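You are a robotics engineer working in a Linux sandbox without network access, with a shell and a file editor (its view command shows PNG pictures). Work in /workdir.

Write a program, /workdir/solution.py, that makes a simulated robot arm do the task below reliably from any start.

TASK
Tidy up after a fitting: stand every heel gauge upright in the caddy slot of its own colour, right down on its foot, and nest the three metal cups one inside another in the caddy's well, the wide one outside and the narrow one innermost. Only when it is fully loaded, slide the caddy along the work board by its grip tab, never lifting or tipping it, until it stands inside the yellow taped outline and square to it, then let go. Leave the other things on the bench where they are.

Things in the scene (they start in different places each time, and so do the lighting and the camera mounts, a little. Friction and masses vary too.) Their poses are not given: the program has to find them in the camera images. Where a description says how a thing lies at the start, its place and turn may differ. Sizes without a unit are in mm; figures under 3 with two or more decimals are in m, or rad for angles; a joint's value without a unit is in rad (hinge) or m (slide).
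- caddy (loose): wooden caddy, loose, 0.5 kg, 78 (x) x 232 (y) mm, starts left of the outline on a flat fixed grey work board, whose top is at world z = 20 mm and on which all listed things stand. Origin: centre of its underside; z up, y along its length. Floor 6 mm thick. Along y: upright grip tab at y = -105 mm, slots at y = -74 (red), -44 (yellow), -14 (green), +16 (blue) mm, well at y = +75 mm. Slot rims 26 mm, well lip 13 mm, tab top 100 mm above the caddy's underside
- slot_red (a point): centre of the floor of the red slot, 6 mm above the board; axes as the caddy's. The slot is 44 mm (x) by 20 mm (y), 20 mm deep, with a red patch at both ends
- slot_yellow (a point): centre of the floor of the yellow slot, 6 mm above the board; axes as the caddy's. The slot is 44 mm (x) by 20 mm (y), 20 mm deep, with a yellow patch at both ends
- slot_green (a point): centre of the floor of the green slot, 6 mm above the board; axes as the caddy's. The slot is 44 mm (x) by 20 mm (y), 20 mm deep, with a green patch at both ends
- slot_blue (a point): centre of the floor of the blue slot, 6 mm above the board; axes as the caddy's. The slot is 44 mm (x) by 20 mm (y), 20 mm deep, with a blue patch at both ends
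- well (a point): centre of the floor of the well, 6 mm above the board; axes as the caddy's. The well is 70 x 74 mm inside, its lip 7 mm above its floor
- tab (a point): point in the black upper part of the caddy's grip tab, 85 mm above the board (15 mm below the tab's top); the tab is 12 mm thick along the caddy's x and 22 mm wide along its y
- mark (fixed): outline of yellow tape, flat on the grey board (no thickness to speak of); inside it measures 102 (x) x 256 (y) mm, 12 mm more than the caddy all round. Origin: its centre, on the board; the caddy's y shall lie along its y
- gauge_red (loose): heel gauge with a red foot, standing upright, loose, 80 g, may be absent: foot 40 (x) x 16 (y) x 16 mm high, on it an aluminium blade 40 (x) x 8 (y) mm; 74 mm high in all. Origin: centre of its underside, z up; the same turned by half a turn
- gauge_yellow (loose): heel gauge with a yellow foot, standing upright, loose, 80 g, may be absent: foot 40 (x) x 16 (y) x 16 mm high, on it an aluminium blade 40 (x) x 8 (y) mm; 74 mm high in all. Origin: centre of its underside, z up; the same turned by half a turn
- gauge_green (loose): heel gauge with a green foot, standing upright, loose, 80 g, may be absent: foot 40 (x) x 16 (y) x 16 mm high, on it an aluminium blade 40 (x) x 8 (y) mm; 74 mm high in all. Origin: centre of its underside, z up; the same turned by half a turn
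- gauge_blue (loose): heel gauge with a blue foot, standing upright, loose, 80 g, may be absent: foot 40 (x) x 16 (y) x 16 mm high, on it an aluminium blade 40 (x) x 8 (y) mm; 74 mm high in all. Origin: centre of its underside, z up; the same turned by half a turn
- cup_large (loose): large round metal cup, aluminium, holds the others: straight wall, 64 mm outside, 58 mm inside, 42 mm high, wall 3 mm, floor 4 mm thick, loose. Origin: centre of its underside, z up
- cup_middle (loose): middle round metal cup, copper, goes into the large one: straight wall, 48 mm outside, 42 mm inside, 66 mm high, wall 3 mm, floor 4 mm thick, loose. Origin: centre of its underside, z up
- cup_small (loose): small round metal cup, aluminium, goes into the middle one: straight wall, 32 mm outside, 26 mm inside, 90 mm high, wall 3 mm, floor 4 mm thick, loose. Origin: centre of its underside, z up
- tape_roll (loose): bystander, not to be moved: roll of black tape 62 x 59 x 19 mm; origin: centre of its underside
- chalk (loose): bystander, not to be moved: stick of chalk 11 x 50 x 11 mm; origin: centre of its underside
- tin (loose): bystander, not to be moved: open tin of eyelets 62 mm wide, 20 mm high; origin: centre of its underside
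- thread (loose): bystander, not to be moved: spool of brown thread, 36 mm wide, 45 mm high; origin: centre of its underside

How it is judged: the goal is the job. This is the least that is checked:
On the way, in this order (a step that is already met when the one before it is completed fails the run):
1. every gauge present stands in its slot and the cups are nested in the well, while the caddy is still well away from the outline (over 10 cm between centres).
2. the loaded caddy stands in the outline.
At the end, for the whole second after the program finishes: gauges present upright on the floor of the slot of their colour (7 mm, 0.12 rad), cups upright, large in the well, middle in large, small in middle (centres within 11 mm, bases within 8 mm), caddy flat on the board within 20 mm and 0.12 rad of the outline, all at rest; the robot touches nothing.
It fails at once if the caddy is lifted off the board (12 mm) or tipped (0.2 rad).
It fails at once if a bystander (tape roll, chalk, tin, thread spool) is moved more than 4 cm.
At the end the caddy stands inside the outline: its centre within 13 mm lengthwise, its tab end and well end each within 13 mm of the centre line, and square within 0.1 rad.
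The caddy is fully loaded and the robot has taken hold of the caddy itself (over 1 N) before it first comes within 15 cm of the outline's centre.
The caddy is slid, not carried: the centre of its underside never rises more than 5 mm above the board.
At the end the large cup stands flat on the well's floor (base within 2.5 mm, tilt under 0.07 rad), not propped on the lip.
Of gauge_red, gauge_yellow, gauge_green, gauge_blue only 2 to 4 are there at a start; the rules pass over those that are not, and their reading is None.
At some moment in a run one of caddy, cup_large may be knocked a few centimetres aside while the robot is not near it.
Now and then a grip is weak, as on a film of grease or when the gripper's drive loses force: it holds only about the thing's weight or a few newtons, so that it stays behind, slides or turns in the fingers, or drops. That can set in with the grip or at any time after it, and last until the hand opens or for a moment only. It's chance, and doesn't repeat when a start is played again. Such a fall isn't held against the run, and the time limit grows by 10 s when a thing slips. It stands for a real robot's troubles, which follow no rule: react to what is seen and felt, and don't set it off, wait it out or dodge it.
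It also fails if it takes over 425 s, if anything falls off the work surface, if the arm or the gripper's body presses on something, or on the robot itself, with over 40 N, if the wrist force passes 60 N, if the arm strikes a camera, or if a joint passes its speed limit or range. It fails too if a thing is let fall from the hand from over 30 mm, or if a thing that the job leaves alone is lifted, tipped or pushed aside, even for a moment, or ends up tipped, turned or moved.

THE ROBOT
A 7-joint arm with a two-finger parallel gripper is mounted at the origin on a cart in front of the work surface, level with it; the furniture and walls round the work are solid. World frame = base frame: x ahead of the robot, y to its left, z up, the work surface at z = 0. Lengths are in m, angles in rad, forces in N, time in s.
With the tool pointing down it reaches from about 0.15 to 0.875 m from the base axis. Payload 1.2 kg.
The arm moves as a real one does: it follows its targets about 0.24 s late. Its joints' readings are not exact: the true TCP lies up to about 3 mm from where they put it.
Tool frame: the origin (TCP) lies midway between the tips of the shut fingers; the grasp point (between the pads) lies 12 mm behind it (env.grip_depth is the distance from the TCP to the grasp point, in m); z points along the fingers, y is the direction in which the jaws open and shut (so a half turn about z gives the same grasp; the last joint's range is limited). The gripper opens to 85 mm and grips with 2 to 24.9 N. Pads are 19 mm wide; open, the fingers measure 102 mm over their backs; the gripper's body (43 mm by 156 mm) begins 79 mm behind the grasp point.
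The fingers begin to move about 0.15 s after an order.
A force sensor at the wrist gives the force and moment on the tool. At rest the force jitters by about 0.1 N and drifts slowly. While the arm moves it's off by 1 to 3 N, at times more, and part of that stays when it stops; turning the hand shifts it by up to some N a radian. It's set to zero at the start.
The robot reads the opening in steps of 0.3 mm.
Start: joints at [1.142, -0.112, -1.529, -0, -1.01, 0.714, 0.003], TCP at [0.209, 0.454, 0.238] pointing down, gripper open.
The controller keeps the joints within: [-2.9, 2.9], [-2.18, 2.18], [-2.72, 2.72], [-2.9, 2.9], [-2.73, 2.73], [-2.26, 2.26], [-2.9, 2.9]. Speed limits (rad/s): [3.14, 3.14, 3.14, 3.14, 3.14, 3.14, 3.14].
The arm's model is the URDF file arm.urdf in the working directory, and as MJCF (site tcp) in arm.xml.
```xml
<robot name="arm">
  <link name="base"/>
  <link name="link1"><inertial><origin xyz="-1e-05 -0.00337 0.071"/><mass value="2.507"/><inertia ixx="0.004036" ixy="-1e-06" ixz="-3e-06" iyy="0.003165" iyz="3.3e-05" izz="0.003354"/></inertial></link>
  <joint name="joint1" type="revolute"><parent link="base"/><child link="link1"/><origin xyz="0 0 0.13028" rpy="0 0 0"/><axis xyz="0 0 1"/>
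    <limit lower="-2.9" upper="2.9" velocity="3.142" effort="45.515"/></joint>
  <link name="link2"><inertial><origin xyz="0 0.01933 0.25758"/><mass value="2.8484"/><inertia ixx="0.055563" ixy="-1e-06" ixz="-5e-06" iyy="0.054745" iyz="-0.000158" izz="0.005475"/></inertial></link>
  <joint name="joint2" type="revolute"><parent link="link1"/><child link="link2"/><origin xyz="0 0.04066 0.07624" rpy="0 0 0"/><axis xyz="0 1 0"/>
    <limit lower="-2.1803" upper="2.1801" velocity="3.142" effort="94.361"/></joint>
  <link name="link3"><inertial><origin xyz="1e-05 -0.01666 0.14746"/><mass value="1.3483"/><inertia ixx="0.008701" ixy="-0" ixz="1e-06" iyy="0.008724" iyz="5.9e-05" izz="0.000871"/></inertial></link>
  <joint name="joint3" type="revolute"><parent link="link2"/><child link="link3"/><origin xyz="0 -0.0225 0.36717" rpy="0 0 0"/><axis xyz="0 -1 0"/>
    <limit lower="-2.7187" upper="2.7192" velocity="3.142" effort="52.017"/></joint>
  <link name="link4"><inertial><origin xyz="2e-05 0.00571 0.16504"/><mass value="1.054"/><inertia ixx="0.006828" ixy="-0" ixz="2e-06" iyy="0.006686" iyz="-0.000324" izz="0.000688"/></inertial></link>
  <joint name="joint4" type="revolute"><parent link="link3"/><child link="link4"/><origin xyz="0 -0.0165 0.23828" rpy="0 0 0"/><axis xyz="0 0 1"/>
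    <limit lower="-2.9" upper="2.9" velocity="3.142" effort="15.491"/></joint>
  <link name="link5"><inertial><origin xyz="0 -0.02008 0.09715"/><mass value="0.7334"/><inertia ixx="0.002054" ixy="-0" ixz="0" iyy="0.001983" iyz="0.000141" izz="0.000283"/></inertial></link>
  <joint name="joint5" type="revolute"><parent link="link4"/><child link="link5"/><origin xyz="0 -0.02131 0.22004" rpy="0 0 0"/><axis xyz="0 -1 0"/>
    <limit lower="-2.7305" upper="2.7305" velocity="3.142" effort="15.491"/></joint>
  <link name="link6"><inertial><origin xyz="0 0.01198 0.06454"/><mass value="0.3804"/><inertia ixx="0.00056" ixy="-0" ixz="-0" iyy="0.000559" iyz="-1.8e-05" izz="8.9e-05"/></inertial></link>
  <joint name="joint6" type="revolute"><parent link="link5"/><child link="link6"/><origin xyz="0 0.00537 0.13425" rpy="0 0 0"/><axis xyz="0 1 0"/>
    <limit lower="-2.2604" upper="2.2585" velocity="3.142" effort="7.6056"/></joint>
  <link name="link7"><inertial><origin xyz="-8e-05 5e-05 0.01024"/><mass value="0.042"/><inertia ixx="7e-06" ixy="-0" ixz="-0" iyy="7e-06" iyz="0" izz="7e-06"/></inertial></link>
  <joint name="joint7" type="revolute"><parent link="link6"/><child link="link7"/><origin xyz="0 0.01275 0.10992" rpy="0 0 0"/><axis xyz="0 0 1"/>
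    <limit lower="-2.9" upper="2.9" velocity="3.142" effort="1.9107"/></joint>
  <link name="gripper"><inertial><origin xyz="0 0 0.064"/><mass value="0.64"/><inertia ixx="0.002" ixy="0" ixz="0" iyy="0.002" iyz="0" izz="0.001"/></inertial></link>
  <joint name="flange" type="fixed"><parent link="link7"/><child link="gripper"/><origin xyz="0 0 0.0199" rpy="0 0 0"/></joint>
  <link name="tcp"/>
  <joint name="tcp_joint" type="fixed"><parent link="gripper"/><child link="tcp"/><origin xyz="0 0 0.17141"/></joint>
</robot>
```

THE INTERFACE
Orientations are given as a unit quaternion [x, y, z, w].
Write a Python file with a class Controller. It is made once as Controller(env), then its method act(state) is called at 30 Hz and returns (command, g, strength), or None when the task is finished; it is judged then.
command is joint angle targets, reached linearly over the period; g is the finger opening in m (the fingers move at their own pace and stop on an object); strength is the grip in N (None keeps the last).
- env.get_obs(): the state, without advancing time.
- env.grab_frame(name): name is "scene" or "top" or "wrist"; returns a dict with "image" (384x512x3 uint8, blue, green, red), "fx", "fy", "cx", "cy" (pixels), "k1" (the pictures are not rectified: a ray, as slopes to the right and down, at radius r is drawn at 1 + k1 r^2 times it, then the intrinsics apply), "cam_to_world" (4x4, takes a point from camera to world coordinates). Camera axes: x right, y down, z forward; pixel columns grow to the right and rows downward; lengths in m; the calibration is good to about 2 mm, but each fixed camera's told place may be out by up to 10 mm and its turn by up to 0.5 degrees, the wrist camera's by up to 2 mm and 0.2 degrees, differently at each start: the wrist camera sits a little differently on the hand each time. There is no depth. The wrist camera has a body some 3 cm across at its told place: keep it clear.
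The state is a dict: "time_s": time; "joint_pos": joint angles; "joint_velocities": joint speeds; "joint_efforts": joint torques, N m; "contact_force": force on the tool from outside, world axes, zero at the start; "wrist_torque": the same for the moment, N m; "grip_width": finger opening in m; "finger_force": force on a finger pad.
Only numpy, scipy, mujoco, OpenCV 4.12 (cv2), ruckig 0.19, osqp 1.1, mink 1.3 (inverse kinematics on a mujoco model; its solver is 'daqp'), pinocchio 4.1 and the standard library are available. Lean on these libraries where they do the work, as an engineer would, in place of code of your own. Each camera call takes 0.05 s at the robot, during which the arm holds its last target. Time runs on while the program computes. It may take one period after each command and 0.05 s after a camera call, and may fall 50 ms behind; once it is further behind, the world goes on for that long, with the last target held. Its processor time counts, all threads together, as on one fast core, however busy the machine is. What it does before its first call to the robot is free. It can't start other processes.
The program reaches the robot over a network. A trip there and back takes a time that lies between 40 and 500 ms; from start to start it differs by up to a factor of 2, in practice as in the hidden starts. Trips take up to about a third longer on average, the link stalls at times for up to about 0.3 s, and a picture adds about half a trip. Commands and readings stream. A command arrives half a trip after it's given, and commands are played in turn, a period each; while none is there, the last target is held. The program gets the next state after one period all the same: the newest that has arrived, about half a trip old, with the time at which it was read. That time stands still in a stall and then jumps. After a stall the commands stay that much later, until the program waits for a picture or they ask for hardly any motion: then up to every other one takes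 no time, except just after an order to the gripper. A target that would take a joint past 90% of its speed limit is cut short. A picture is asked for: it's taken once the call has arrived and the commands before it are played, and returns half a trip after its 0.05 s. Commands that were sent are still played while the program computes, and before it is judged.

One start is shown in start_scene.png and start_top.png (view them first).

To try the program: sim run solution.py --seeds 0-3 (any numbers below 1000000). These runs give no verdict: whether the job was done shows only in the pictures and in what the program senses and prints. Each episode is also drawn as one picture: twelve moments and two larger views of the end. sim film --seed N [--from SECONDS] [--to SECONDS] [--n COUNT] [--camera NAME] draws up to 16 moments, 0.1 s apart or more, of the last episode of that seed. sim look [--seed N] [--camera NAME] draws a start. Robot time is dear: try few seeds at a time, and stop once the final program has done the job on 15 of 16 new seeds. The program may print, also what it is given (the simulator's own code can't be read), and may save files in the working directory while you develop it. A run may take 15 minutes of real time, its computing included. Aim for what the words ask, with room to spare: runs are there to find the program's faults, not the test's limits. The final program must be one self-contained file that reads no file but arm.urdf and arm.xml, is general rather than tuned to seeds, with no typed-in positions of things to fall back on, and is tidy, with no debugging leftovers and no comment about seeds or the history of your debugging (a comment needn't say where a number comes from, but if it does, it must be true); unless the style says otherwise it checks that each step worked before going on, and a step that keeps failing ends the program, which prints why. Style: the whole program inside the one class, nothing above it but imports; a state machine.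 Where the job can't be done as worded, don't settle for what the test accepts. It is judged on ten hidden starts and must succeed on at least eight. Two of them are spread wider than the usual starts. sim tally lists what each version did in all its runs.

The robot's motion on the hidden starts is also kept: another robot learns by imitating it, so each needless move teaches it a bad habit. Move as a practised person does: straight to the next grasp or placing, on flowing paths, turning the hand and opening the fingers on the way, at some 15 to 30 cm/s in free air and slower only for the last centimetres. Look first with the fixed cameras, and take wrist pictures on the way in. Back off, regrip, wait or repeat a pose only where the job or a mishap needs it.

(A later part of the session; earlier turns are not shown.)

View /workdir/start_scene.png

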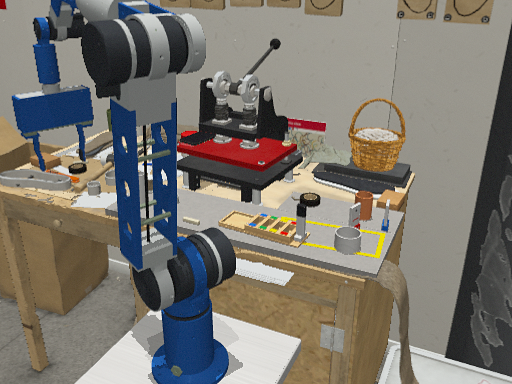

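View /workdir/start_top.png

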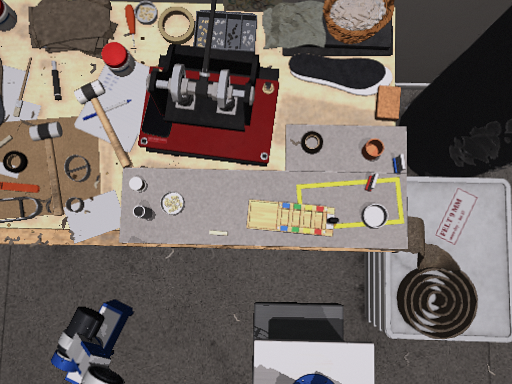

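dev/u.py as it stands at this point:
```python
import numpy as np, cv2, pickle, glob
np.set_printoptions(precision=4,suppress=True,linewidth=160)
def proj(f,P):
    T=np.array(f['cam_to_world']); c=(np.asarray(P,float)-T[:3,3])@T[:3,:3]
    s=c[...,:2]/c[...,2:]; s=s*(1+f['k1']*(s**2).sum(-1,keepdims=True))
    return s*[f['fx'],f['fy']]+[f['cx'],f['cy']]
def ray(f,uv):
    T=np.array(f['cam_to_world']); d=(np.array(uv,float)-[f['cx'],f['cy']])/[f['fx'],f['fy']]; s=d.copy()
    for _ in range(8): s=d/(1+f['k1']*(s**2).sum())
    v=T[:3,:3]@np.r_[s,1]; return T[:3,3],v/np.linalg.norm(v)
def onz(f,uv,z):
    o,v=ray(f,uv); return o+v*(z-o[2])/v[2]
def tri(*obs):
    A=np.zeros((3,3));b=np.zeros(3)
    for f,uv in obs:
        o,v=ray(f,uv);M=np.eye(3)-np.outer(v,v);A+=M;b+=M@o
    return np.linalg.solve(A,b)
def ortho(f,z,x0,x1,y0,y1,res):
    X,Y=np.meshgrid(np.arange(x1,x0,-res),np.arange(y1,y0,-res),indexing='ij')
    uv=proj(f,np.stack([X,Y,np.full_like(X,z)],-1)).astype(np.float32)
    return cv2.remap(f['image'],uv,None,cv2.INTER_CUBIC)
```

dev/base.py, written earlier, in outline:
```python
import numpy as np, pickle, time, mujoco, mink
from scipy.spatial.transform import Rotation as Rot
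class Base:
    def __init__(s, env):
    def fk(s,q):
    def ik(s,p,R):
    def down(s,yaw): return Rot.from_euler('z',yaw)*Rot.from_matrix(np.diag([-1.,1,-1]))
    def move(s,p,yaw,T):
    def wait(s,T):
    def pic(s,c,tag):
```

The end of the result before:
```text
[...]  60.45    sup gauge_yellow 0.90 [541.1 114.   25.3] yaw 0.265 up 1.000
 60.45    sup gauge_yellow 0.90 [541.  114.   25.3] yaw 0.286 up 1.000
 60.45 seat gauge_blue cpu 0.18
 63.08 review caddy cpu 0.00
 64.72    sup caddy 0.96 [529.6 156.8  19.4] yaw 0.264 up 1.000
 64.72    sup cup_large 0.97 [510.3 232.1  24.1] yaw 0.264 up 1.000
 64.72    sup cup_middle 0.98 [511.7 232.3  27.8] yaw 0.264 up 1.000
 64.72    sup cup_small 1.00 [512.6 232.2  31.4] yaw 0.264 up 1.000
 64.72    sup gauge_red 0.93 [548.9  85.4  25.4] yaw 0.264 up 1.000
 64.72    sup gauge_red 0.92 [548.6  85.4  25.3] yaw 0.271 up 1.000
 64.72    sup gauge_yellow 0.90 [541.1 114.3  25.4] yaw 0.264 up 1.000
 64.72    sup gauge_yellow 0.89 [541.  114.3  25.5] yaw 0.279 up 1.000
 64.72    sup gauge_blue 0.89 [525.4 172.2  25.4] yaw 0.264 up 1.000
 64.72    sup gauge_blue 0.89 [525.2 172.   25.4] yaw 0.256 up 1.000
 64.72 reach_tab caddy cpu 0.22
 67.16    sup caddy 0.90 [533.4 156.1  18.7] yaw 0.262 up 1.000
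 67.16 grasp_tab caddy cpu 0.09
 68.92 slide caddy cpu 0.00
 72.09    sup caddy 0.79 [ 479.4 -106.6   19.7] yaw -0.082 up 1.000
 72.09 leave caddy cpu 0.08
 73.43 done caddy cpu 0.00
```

```bash
cd /workdir && cat dev/wrap.py dev/trace.py; python - <<'E'
import pickle,numpy as np
np.set_printoptions(precision=1,suppress=True,linewidth=220)
o=pickle.load(open('data/run_1799231588_e214.pkl','rb'))
print(o.keys()); L=o['log']; print(L[0])
E
```

```text

import pickle, time, os
_Sol = Controller
class _Env:
    def __init__(s, env, c): s.e=env; s.c=c; s.grip_depth=env.grip_depth
    def get_obs(s): return s.e.get_obs()
    def grab_frame(s, n):
        f=s.e.grab_frame(n); c=s.c
        c.pics.append(dict(f,cam=n,state=c.state,thing=c.thing,obs=s.e.get_obs(),held=c.held,poses=dict(c.poses),loaded=dict(c.loaded),target=c.target,board_z=c.board_z,mount=c.mount)); return f
class Controller(_Sol):
    def __init__(s, env):
        s.pics=[]; s.log=[]; s.notes=[]; super().__init__(_Env(env,s)); s.file=f'data/run_{int(time.time())}_{os.urandom(2).hex()}.pkl'; s.last=None
        np.set_printoptions(precision=1,suppress=True,linewidth=200)
    def note(s,*a): s.notes.append('%6.2f '%s.reading['time_s']+' '.join(str(x) for x in a))
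    def _support(s,v,n,p,slack=1):
        r=super()._support(v,n,p,slack)
        if slack and not s.quiet: s.note('   sup',n,'%.2f'%r,p[:3,3]*1e3,'yaw %.3f up %.3f'%(s._yaw(p),p[2,2]))
        return r
    quiet=False
    def _find_fallen(s,v,n,place):
        s.quiet=True; r=super()._find_fallen(v,n,place); s.quiet=False
        s.note('   fallen',n,place*1e3)
        if r is not None: s._support(v,n,r)
        return r
    def _find_held(s,v):
        a=s.held; r=super()._find_held(v); s.note('   held',a[:3,3]*1e3,'->',s.held[:3,3]*1e3,'pitch %.3f'%s.held[0,2]); return r
    def act(s, st):
        t=time.process_time()
        try: r=super().act(st)
        except Exception:
            s.dump(); raise
        t=time.process_time()-t
        if s.state!=s.last or t>0.03: s.note(s.state,s.thing,'cpu %.2f'%t); s.last=s.state
        s.log.append(dict(st,state=s.state,thing=s.thing,target=s.target,g=s.opening,q=s.commanded.q.copy()))
        if r is None or len(s.log)%450==0: s.dump()
        if r is None: print(s.file)
        return r
    def dump(s): pickle.dump(dict(pics=s.pics,log=s.log,notes=s.notes),open(s.file,'wb'))
import sys; sys.path.insert(0,'/workdir/dev')
from u import *
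from base import Base
B=Base(None); np.set_printoptions(precision=1,suppress=True)
fn=sys.argv[1] if sys.argv[1]!='-' else sorted(glob.glob('/workdir/data/run_*'))[-1]
o=pickle.load(open(fn,'rb')); a,b=float(sys.argv[2]),float(sys.argv[3])
for l in [l for l in o['log'] if a<=l['time_s']<=b][::int(sys.argv[4]) if len(sys.argv)>4 else 2]:
    print('%.2f %-8s'%(l['time_s'],l['state']),l['target'][:3,3]*1e3,B.fk(l['joint_pos'])[:3,3]*1e3,l['contact_force'],'tz %.2f'%l['wrist_torque'][2],'g %.1f w %.1f f %.1f v %.3f'%(l['g']*1e3,l['grip_width']*1e3,l['finger_force'],abs(l['joint_velocities']).max()))
dict_keys(['pics', 'log', 'notes'])
{'time_s': 0.0, 'joint_pos': array([ 1.1, -0.1, -1.5,  0. , -1. ,  0.7,  0. ]), 'joint_velocities': array([-0.,  0., -0.,  0.,  0.,  0., -0.]), 'joint_efforts': array([  0. , -12.9,  15.3,  -0.3,   1.3,   0. ,   0. ]), 'contact_force': array([0., 0., 0.]), 'wrist_torque': array([-0.,  0., -0.]), 'finger_force': 0.0, 'grip_width': 0.084537, 'state': 'survey', 'thing': None, 'target': array([[-0.4, -0.9, -0. ,  0.2],
       [-0.9,  0.4, -0. ,  0.5],
       [ 0. ,  0. , -1. ,  0.2],
       [ 0. ,  0. ,  0. ,  1. ]]), 'g': 0.085, 'q': array([ 1.1, -0.1, -1.5,  0. , -1. ,  0.7,  0. ])}
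```

```bash
cd /workdir && python - <<'E'
import sys; sys.path.insert(0,'dev')
from u import *
from base import Base
B=Base(None)
np.set_printoptions(precision=1,suppress=True,linewidth=250)
o=pickle.load(open('data/run_1799231588_e214.pkl','rb'))
L=[l for l in o['log'] if 58.4<l['time_s']<66]
for l in L[:100:5]+L[100::2]:
    print('%.2f %-5s'%(l['time_s'],l['state'][:5]),l['target'][:3,3]*1e3,B.fk(l['joint_pos'])[:3,3]*1e3,'e',(l['q']-l['joint_pos'])*1e3,'tau',l['joint_efforts'][[0,1,2]],np.round(l['joint_efforts'][3:]*100),'F',l['contact_force'],np.round(l['wrist_torque']*100))
print(L[-1]['q'])
for p in o['pics'][-3:]: print(p['obs']['time_s'],(p['cam_to_world']@np.linalg.inv(p['mount']))[:3,3]*1e3,B.fk(p['obs']['joint_pos'])[:3,3]*1e3,p['obs']['joint_velocities']*1e3)
E
```

```text
58.42 grasp [561.8  -7.8  92.6] [562.1  -7.6  93.2] e [-0.2  0.5 -0.8 -0.1  0.2 -0.4 -0. ] tau [  0.2 -13.9  12.6] [ -8. 142. -18.  -4.] F [ 0.6 -1.1  0.3] [2. 5. 5.]
58.58 slide [561.6  -7.8  92.6] [561.5  -7.7  93. ] e [-0.  -0.1 -1.  -0.2  0.5 -1.1  1.8] tau [  0.1 -13.7  12.4] [ -8. 144. -22.  -4.] F [ 0.3 -0.9  1. ] [ 4. 24.  5.]
58.74 slide [553.4  -7.8  92.5] [561.5  -7.7  93. ] e [ -0.3 -20.7 -22.1  -0.1  -5.5  -7.8  15.9] tau [  0.  -13.4  12.2] [ -9. 160. -39.   2.] F [ 0.1 -1.1  1.4] [-1. 27.  5.]
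58.92 slide [537.9  -7.8  92.4] [561.5  -7.7  93. ] e [ -0.5 -59.2 -61.   -0.1 -16.9 -19.6  42.5] tau [ -0.  -13.1  12. ] [ -8. 175. -53.   3.] F [ 0.1 -1.   1.5] [-1. 28.  5.]
59.09 slide [522.3  -7.8  92.4] [561.5  -7.7  92.9] e [ -0.9 -98.2 -98.7  -0.2 -29.4 -30.7  69.3] tau [ -0.1 -17.9   9.9] [ -9. 151. -76.   3.] F [-0.7 -1.2  6.6] [-1. 43.  6.]
59.26 slide [506.7  -7.8  92.6] [561.   -7.8  93.2] e [  -1.1 -124.  -121.4    0.   -43.5  -26.9   91.5] tau [ -0.2 -17.9   9.4] [-10.  -2.  -3.  18.] F [ 2.1 -1.5  5.6] [-8. 12. 18.]
59.42 slide [491.1  -9.   92.6] [553.   -8.9  93.8] e [  -2.5 -134.5 -128.2    0.9  -55.3  -25.1   81.8] tau [ -0.1 -18.    8.9] [  -1. -105.   78.  -13.] F [ 5.8 -1.4  3.2] [ -3. -49. -13.]
59.60 slide [480.3 -22.1  92.7] [528.9  -8.   93. ] e [ -30.1 -118.4 -109.8   -0.6  -41.   -27.4   48.2] tau [  0.2 -15.9   9.4] [-27. -15.  20. -13.] F [ 2.8 -3.1  5.3] [ -7. -13. -14.]
59.77 slide [479.5 -42.1  92.8] [513.9  -7.9  93.2] e [-71.6 -76.8 -70.3  -0.5 -29.1 -15.1 -20.6] tau [  0.  -15.5   9.1] [-36. -95.  73. -27.] F [ 5.2 -1.8  2.3] [ -4. -52. -28.]
59.93 slide [479.5 -62.1  92.8] [495.6  -8.2  92.9] e [-111.4  -31.4  -28.4   -0.7  -10.4   -7.3  -80.3] tau [ -0.8 -13.9   9.4] [-57. -41.  39. -16.] F [ 3.8 -0.8  4.8] [  4. -30. -16.]
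60.10 slide [479.5 -82.1  92.9] [483.7 -14.8  92.9] e [-137.2    3.9    3.2   -2.1    3.1   -0.4 -119.1] tau [ -1.5 -12.5   9.3] [-121.  -13.   19.  -13.] F [1.9 1.1 6. ] [ 27. -21.  -3.]
60.26 slide [ 479.5 -102.1   93. ] [478.  -25.8  92.9] e [-153.4   22.4   19.4   -2.9   14.2    3.7 -140.7] tau [ -2.9 -11.9   9.2] [-138.    4.   16.   -6.] F [-0.   2.5  6.5] [ 52. -30.   2.]
60.42 slide [ 479.5 -122.1   93.2] [476.2 -42.8  92.9] e [-157.3   34.5   30.7   -3.    18.7    6.4 -137.5] tau [-3.1 -7.6 11.1] [-139.   31.   26.    0.] F [0.4 2.1 7.4] [ 58. -23.   8.]
60.58 slide [ 479.5 -142.1   93.5] [474.9 -60.4  92.9] e [-158.6   46.    41.7   -3.5   22.2    8.9 -139.1] tau [-3.3 -5.4 12.6] [-153.   65.   31.    0.] F [1.3 2.4 8.6] [ 64. -24.   9.]
60.73 slide [ 479.5 -162.1   93.8] [474.5 -78.   92.9] e [-160.3   54.9   50.8   -3.4   25.2   11.2 -140.7] tau [-3.2 -5.7 12.8] [-149.   71.   27.    0.] F [0.9 2.9 8.8] [ 60. -23.   8.]
60.92 slide [ 479.5 -182.1   94.1] [ 474.3 -100.7   92.9] e [-151.2   60.6   57.1   -3.3   27.1   12.8 -131.5] tau [-3.1 -6.  13.1] [-148.   80.   24.    2.] F [0.3 2.9 7.5] [ 59. -29.  10.]
61.09 slide [ 479.5 -199.5   94.3] [ 474.2 -120.4   92.9] e [-143.2   64.7   62.    -3.2   28.6   14.2 -123.4] tau [-3.1 -6.4 13.3] [-147.   87.   21.    3.] F [1.6 2.4 8.1] [ 56. -29.   9.]
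61.26 slide [ 479.5 -203.8   94.5] [ 474.1 -140.1   92.9] e [-112.2   54.8   53.5   -3.1   25.7   11.8  -92.2] tau [-3.  -6.8 13.6] [-145.   94.   20.    4.] F [0.2 3.4 8. ] [ 54. -29.  11.]
61.43 slide [ 479.5 -203.8   94.6] [ 473.9 -160.8   92.9] e [-72.5  38.2  38.2  -3.1  20.9   7.3 -52.4] tau [-3.  -7.3 13.9] [-143.  101.   18.    5.] F [0.  3.7 7.7] [ 51. -32.  13.]
62.13 slide [ 480.3 -204.6   94.7] [ 473.5 -196.7   92.9] e [-6.6  7.2  9.  -3.2 12.3 -2.  14.3] tau [-2.8 -8.4 14.5] [-141.  105.   22.    4.] F [0.4 2.4 6.6] [ 45. -36.  12.]
62.30 slide [ 485.2 -207.4   94.9] [ 473.5 -196.8   92.9] e [-6.5 14.9 16.3 -4.8 18.1 -4.1 23.3] tau [-2.8 -8.4 14.5] [-141.  105.   22.    4.] F [0.4 2.4 6.4] [ 45. -37.  13.]
62.34 slide [ 487.3 -207.5   94.9] [ 473.5 -196.8   92.9] e [-4.5 17.1 18.2 -5.5 20.1 -5.2 28.9] tau [-2.8 -8.4 14.5] [-142.  105.   23.    5.] F [0.5 2.5 6.3] [ 45. -38.  12.]
62.44 slide [ 488.6 -207.5   95. ] [ 473.5 -196.8   92.9] e [-3.1 18.4 19.5 -6.  21.5 -6.  32.7] tau [-2.8 -8.4 14.5] [-141.  106.   22.    4.] F [0.4 2.5 6.3] [ 45. -36.  13.]
62.50 slide [ 488.9 -207.5   95.1] [ 473.5 -196.8   92.9] e [-2.8 18.5 19.8 -6.1 21.7 -6.1 33.4] tau [-2.8 -8.3 14.5] [-143.  108.   21.    4.] F [0.2 2.5 6.2] [ 45. -37.  12.]
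62.56 slide [ 488.9 -207.5   95.1] [ 473.5 -196.9   92.9] e [-2.7 18.1 19.4 -6.1 21.6 -6.4 33.5] tau [-2.8 -8.2 14.6] [-148.  114.   17.    7.] F [0.3 2.5 6.4] [ 45. -33.  13.]
62.63 slide [ 488.9 -207.5   95.1] [ 473.6 -197.2   92.9] e [-2.2 16.7 18.2 -6.1 20.8 -8.7 33.6] tau [-2.8 -8.3 14.6] [-160.  115.   10.   15.] F [0.4 2.7 6. ] [ 45. -35.  16.]
62.71 slide [ 488.9 -207.5   95.1] [ 473.7 -197.4   93. ] e [ -1.9  14.5  16.   -6.   20.  -11.5  32.7] tau [-2.7 -8.1 14.6] [-179.  139.   -8.   20.] F [-0.5  2.6  7.2] [ 48. -22.  20.]
62.75 slide [ 488.9 -207.4   95.1] [ 473.9 -197.6   93. ] e [ -1.9  13.2  14.7  -5.7  20.2 -12.2  31.8] tau [-2.1 -7.9 14.6] [-176.  167.  -21.   23.] F [-1.3  2.8  7.4] [51. -6. 24.]
63.40 slide [ 489.6 -206.8   95.2] [ 477.1 -201.3   93. ] e [ -0.2   5.1   7.3  -0.4  16.1 -13.3  20.9] tau [-0.3 -8.3 14.8] [-94. 193. -88.  31.] F [-2.2  1.1  7.3] [35. 20. 30.]
63.48 slide [ 490.8 -205.6   95.3] [ 477.1 -201.3   93. ] e [  2.3   3.9   6.    0.1  17.3 -15.5  23.9] tau [-0.3 -8.3 14.9] [-94. 194. -89.  30.] F [-2.2  1.   7.4] [35. 20. 30.]
63.54 slide [ 492.  -205.2   95.4] [ 477.1 -201.3   93. ] e [  3.7   3.2   5.3   0.5  18.7 -17.6  25.9] tau [-0.3 -8.3 14.8] [-93. 195. -89.  30.] F [-2.1  0.9  7.3] [35. 20. 30.]
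63.60 slide [ 493.2 -205.1   95.5] [ 477.  -201.3   93. ] e [  4.2   3.1   5.1   1.   20.2 -19.6  27. ] tau [-0.3 -8.2 14.8] [-93. 194. -89.  30.] F [-2.   0.9  7.5] [35. 21. 29.]
63.68 slide [ 494.2 -205.1   95.6] [ 477.  -201.3   93. ] e [  4.7   3.    4.9   1.3  21.4 -21.1  27.9] tau [-0.3 -8.2 14.9] [-95. 195. -89.  31.] F [-2.4  1.1  7.3] [35. 20. 30.]
63.74 slide [ 494.4 -205.1   95.7] [ 477.1 -201.3   93. ] e [  4.7   2.9   5.    1.4  21.6 -21.3  28.1] tau [-0.2 -8.3 14.8] [-94. 196. -90.  30.] F [-2.1  1.   7.5] [34. 20. 30.]
63.80 slide [ 494.4 -205.1   95.7] [ 477.1 -201.3   93. ] e [  4.7   2.9   5.    1.4  21.6 -21.3  28. ] tau [ 0.1 -8.8 14.7] [-91. 200. -91.  30.] F [-2.3  1.   7.4] [35. 22. 29.]
63.87 slide [ 494.4 -205.1   95.7] [ 477.1 -201.3   93. ] e [  4.4   2.9   5.    1.8  21.6 -21.2  27.4] tau [ 0.3 -9.8 14.2] [ -73.  205. -100.   32.] F [-2.6  0.6  7.7] [30. 30. 31.]
63.92 slide [ 494.4 -205.1   95.7] [ 477.2 -201.3   93.1] e [  3.7   3.    5.    2.6  21.7 -21.   26.5] tau [  0.6 -10.8  13.7] [ -44.  217. -115.   34.] F [-2.9 -0.1  8.3] [24. 43. 35.]
64.58 leave [ 494.4 -205.1   95.7] [ 487.6 -203.6   92.9] e [ 1.4  1.   5.2  1.2  6.5 -5.8  4.4] tau [  0.8 -11.   18.4] [  22.  341. -202.   32.] F [-3.2 -0.2  3.6] [ 38. 122.  30.]
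64.63 leave [ 494.4 -205.1   95.7] [ 488.9 -203.9   93. ] e [ 1.4  0.6  5.   0.6  4.8 -3.9  3.9] tau [  0.8 -11.8  18.9] [  23.  323. -184.   34.] F [-3.   0.   2.4] [ 33. 117.  33.]
64.69 leave [ 494.4 -205.1   95.7] [ 490.5 -204.3   93.1] e [ 1.  -0.   4.5  0.5  2.7 -2.   2.5] tau [  0.8 -12.3  19.1] [  25.  301. -166.   31.] F [-1.6 -1.3  1.3] [ 29. 108.  31.]
64.78 leave [ 494.4 -205.1   95.7] [ 492.  -204.7   93.4] e [ 1.  -0.6  3.5 -0.1  1.2 -0.6  1.7] tau [  0.8 -12.7  19.5] [  16.  292. -152.   31.] F [-1.6 -1.  -0.1] [36. 95. 31.]
64.85 leave [ 494.4 -205.1   95.7] [ 492.6 -204.9   93.6] e [ 1.1 -0.9  3.  -0.4  0.6  0.1  0.9] tau [  0.8 -13.   19.9] [   7.  287. -140.   28.] F [-1.4 -1.  -0.6] [37. 84. 28.]
64.91 leave [ 494.4 -205.1   95.7] [ 493.1 -205.    93.7] e [ 1.  -1.2  2.6 -0.5  0.1  0.6  0.6] tau [  0.8 -13.3  20. ] [   5.  282. -133.   28.] F [-1.5 -1.  -1.3] [38. 79. 28.]
64.97 leave [ 494.4 -205.1   95.7] [ 493.6 -205.1   93.8] e [ 0.9 -1.4  2.2 -0.6 -0.3  1.1  0.6] tau [  0.8 -13.5  20.2] [   2.  272. -122.   29.] F [-1.3 -0.9 -2.1] [38. 70. 29.]
65.04 leave [ 494.4 -205.1   95.7] [ 498.2 -206.2   95.2] e [-0.1 -1.4  0.5 -1.1 -5.7  6.5 -8.5] tau [  0.7 -13.3  17.7] [-11. 147. -26.   2.] F [ 1.1 -1.2 -0.3] [3. 4. 4.]
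65.12 leave [ 494.4 -205.1   96.4] [ 500.5 -206.5   96.6] e [-1.1 -1.9 -0.8 -1.  -7.7  9.1 -8.4] tau [  0.7 -13.3  17.5] [-11. 135. -18.   3.] F [ 1.  -1.1  0.6] [2. 5. 4.]
65.18 leave [ 494.4 -205.1   99.2] [ 500.1 -206.    96.7] e [-1.8 -3.9  2.4 -1.1 -9.3 11.1 -8.4] tau [  0.7 -13.3  18. ] [-10. 138. -18.   3.] F [ 0.  -1.  -0.3] [4. 7. 5.]
65.24 leave [ 494.4 -205.1  105.1] [ 500.5 -205.9   96.8] e [ -2.3  -8.   10.1  -1.  -14.3  18.7  -8.5] tau [  0.7 -13.3  17.7] [-12. 137. -18.   2.] F [ 0.5 -1.5  0. ] [0. 4. 5.]
65.31 leave [ 494.4 -205.1  113.9] [ 500.6 -205.6   96.8] e [ -2.7 -13.8  21.8  -1.1 -20.7  29.6  -8.5] tau [  0.7 -13.3  17.9] [-11. 137. -18.   3.] F [ 0.5 -1.4 -0.1] [4. 5. 5.]
65.38 leave [ 494.4 -205.1  124.2] [ 500.6 -205.6   96.8] e [ -2.9 -20.   36.1  -1.  -28.3  42.5  -8.5] tau [  0.7 -13.3  17.9] [-12. 137. -18.   4.] F [ 0.6 -1.3 -0.3] [2. 4. 6.]
65.44 leave [ 494.4 -205.1  134.8] [ 500.6 -205.5   96.8] e [ -2.9 -26.   51.3  -1.  -35.9  56.   -8.5] tau [  0.8 -13.4  17.9] [-11. 137. -18.   3.] F [ 0.7 -1.3 -0.2] [2. 5. 5.]
65.50 leave [ 494.4 -205.1  145.3] [ 500.5 -205.5   96.8] e [ -2.9 -31.2  66.7  -1.  -43.1  69.5  -8.5] tau [  0.8 -13.8  18.1] [-11. 129. -11.   3.] F [ 0.9 -1.3 -0.1] [3. 4. 5.]
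65.58 leave [ 494.4 -205.1  154.5] [ 500.3 -205.4   97.2] e [ -2.9 -35.5  79.7  -1.  -48.7  79.9  -7.5] tau [  0.2 -16.8  17.9] [-23.  78.  18.  -3.] F [ 0.9 -1.3  0.1] [2. 3. 5.]
65.65 leave [ 494.4 -205.1  161.1] [ 498.5 -204.6   98. ] e [ -2.9 -38.1  87.9  -1.1 -49.2  83.9  -5.7] tau [ -0.3 -20.   18.8] [-35.  93.  12.  -4.] F [ 1.1 -2.  -0.4] [2. 5. 6.]
65.71 leave [ 494.4 -205.1  164.5] [ 497.1 -204.1  100.5] e [ -2.9 -37.7  89.4  -1.1 -47.2  82.8  -4.5] tau [ -0.7 -20.1  19. ] [-44.  98.  10.  -4.] F [ 0.3 -1.  -0.8] [2. 6. 3.]
65.78 leave [ 494.4 -205.1  165.6] [ 496.5 -203.9  106.3] e [ -2.8 -34.   83.6  -1.1 -42.7  76.1  -3.4] tau [ -0.8 -19.7  18.8] [-55.  93.  12.  -3.] F [ 1.1 -1.1 -0.2] [2. 6. 5.]
65.84 leave [ 494.4 -205.1  165.7] [ 496.3 -204.1  114.5] e [ -2.6 -28.5  73.1  -0.8 -36.6  66.1  -2.6] tau [ -0.8 -19.1  18.5] [-53.  92.  13.  -3.] F [-0.9 -0.9 -0.1] [1. 5. 3.]
[-0.4 -0.  -1.6 -0.  -0.9  0.6  1.2]
61.9667 [ 473.7 -193.1   92.9] [ 473.6 -196.1   92.9] [-12.9   5.4   5.    0.1  -0.8   2.6 -15.2]
63.225 [ 476.2 -200.6   93. ] [ 476.9 -201.1   93. ] [-3.6  4.5  2.3 -7.6 14.  -9.  15.5]
64.425 [ 481.6 -202.4   92.9] [ 486.1 -203.4   93. ] [  7.1   9.6   0.6   7.1  54.8 -34.9  57.6]
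```

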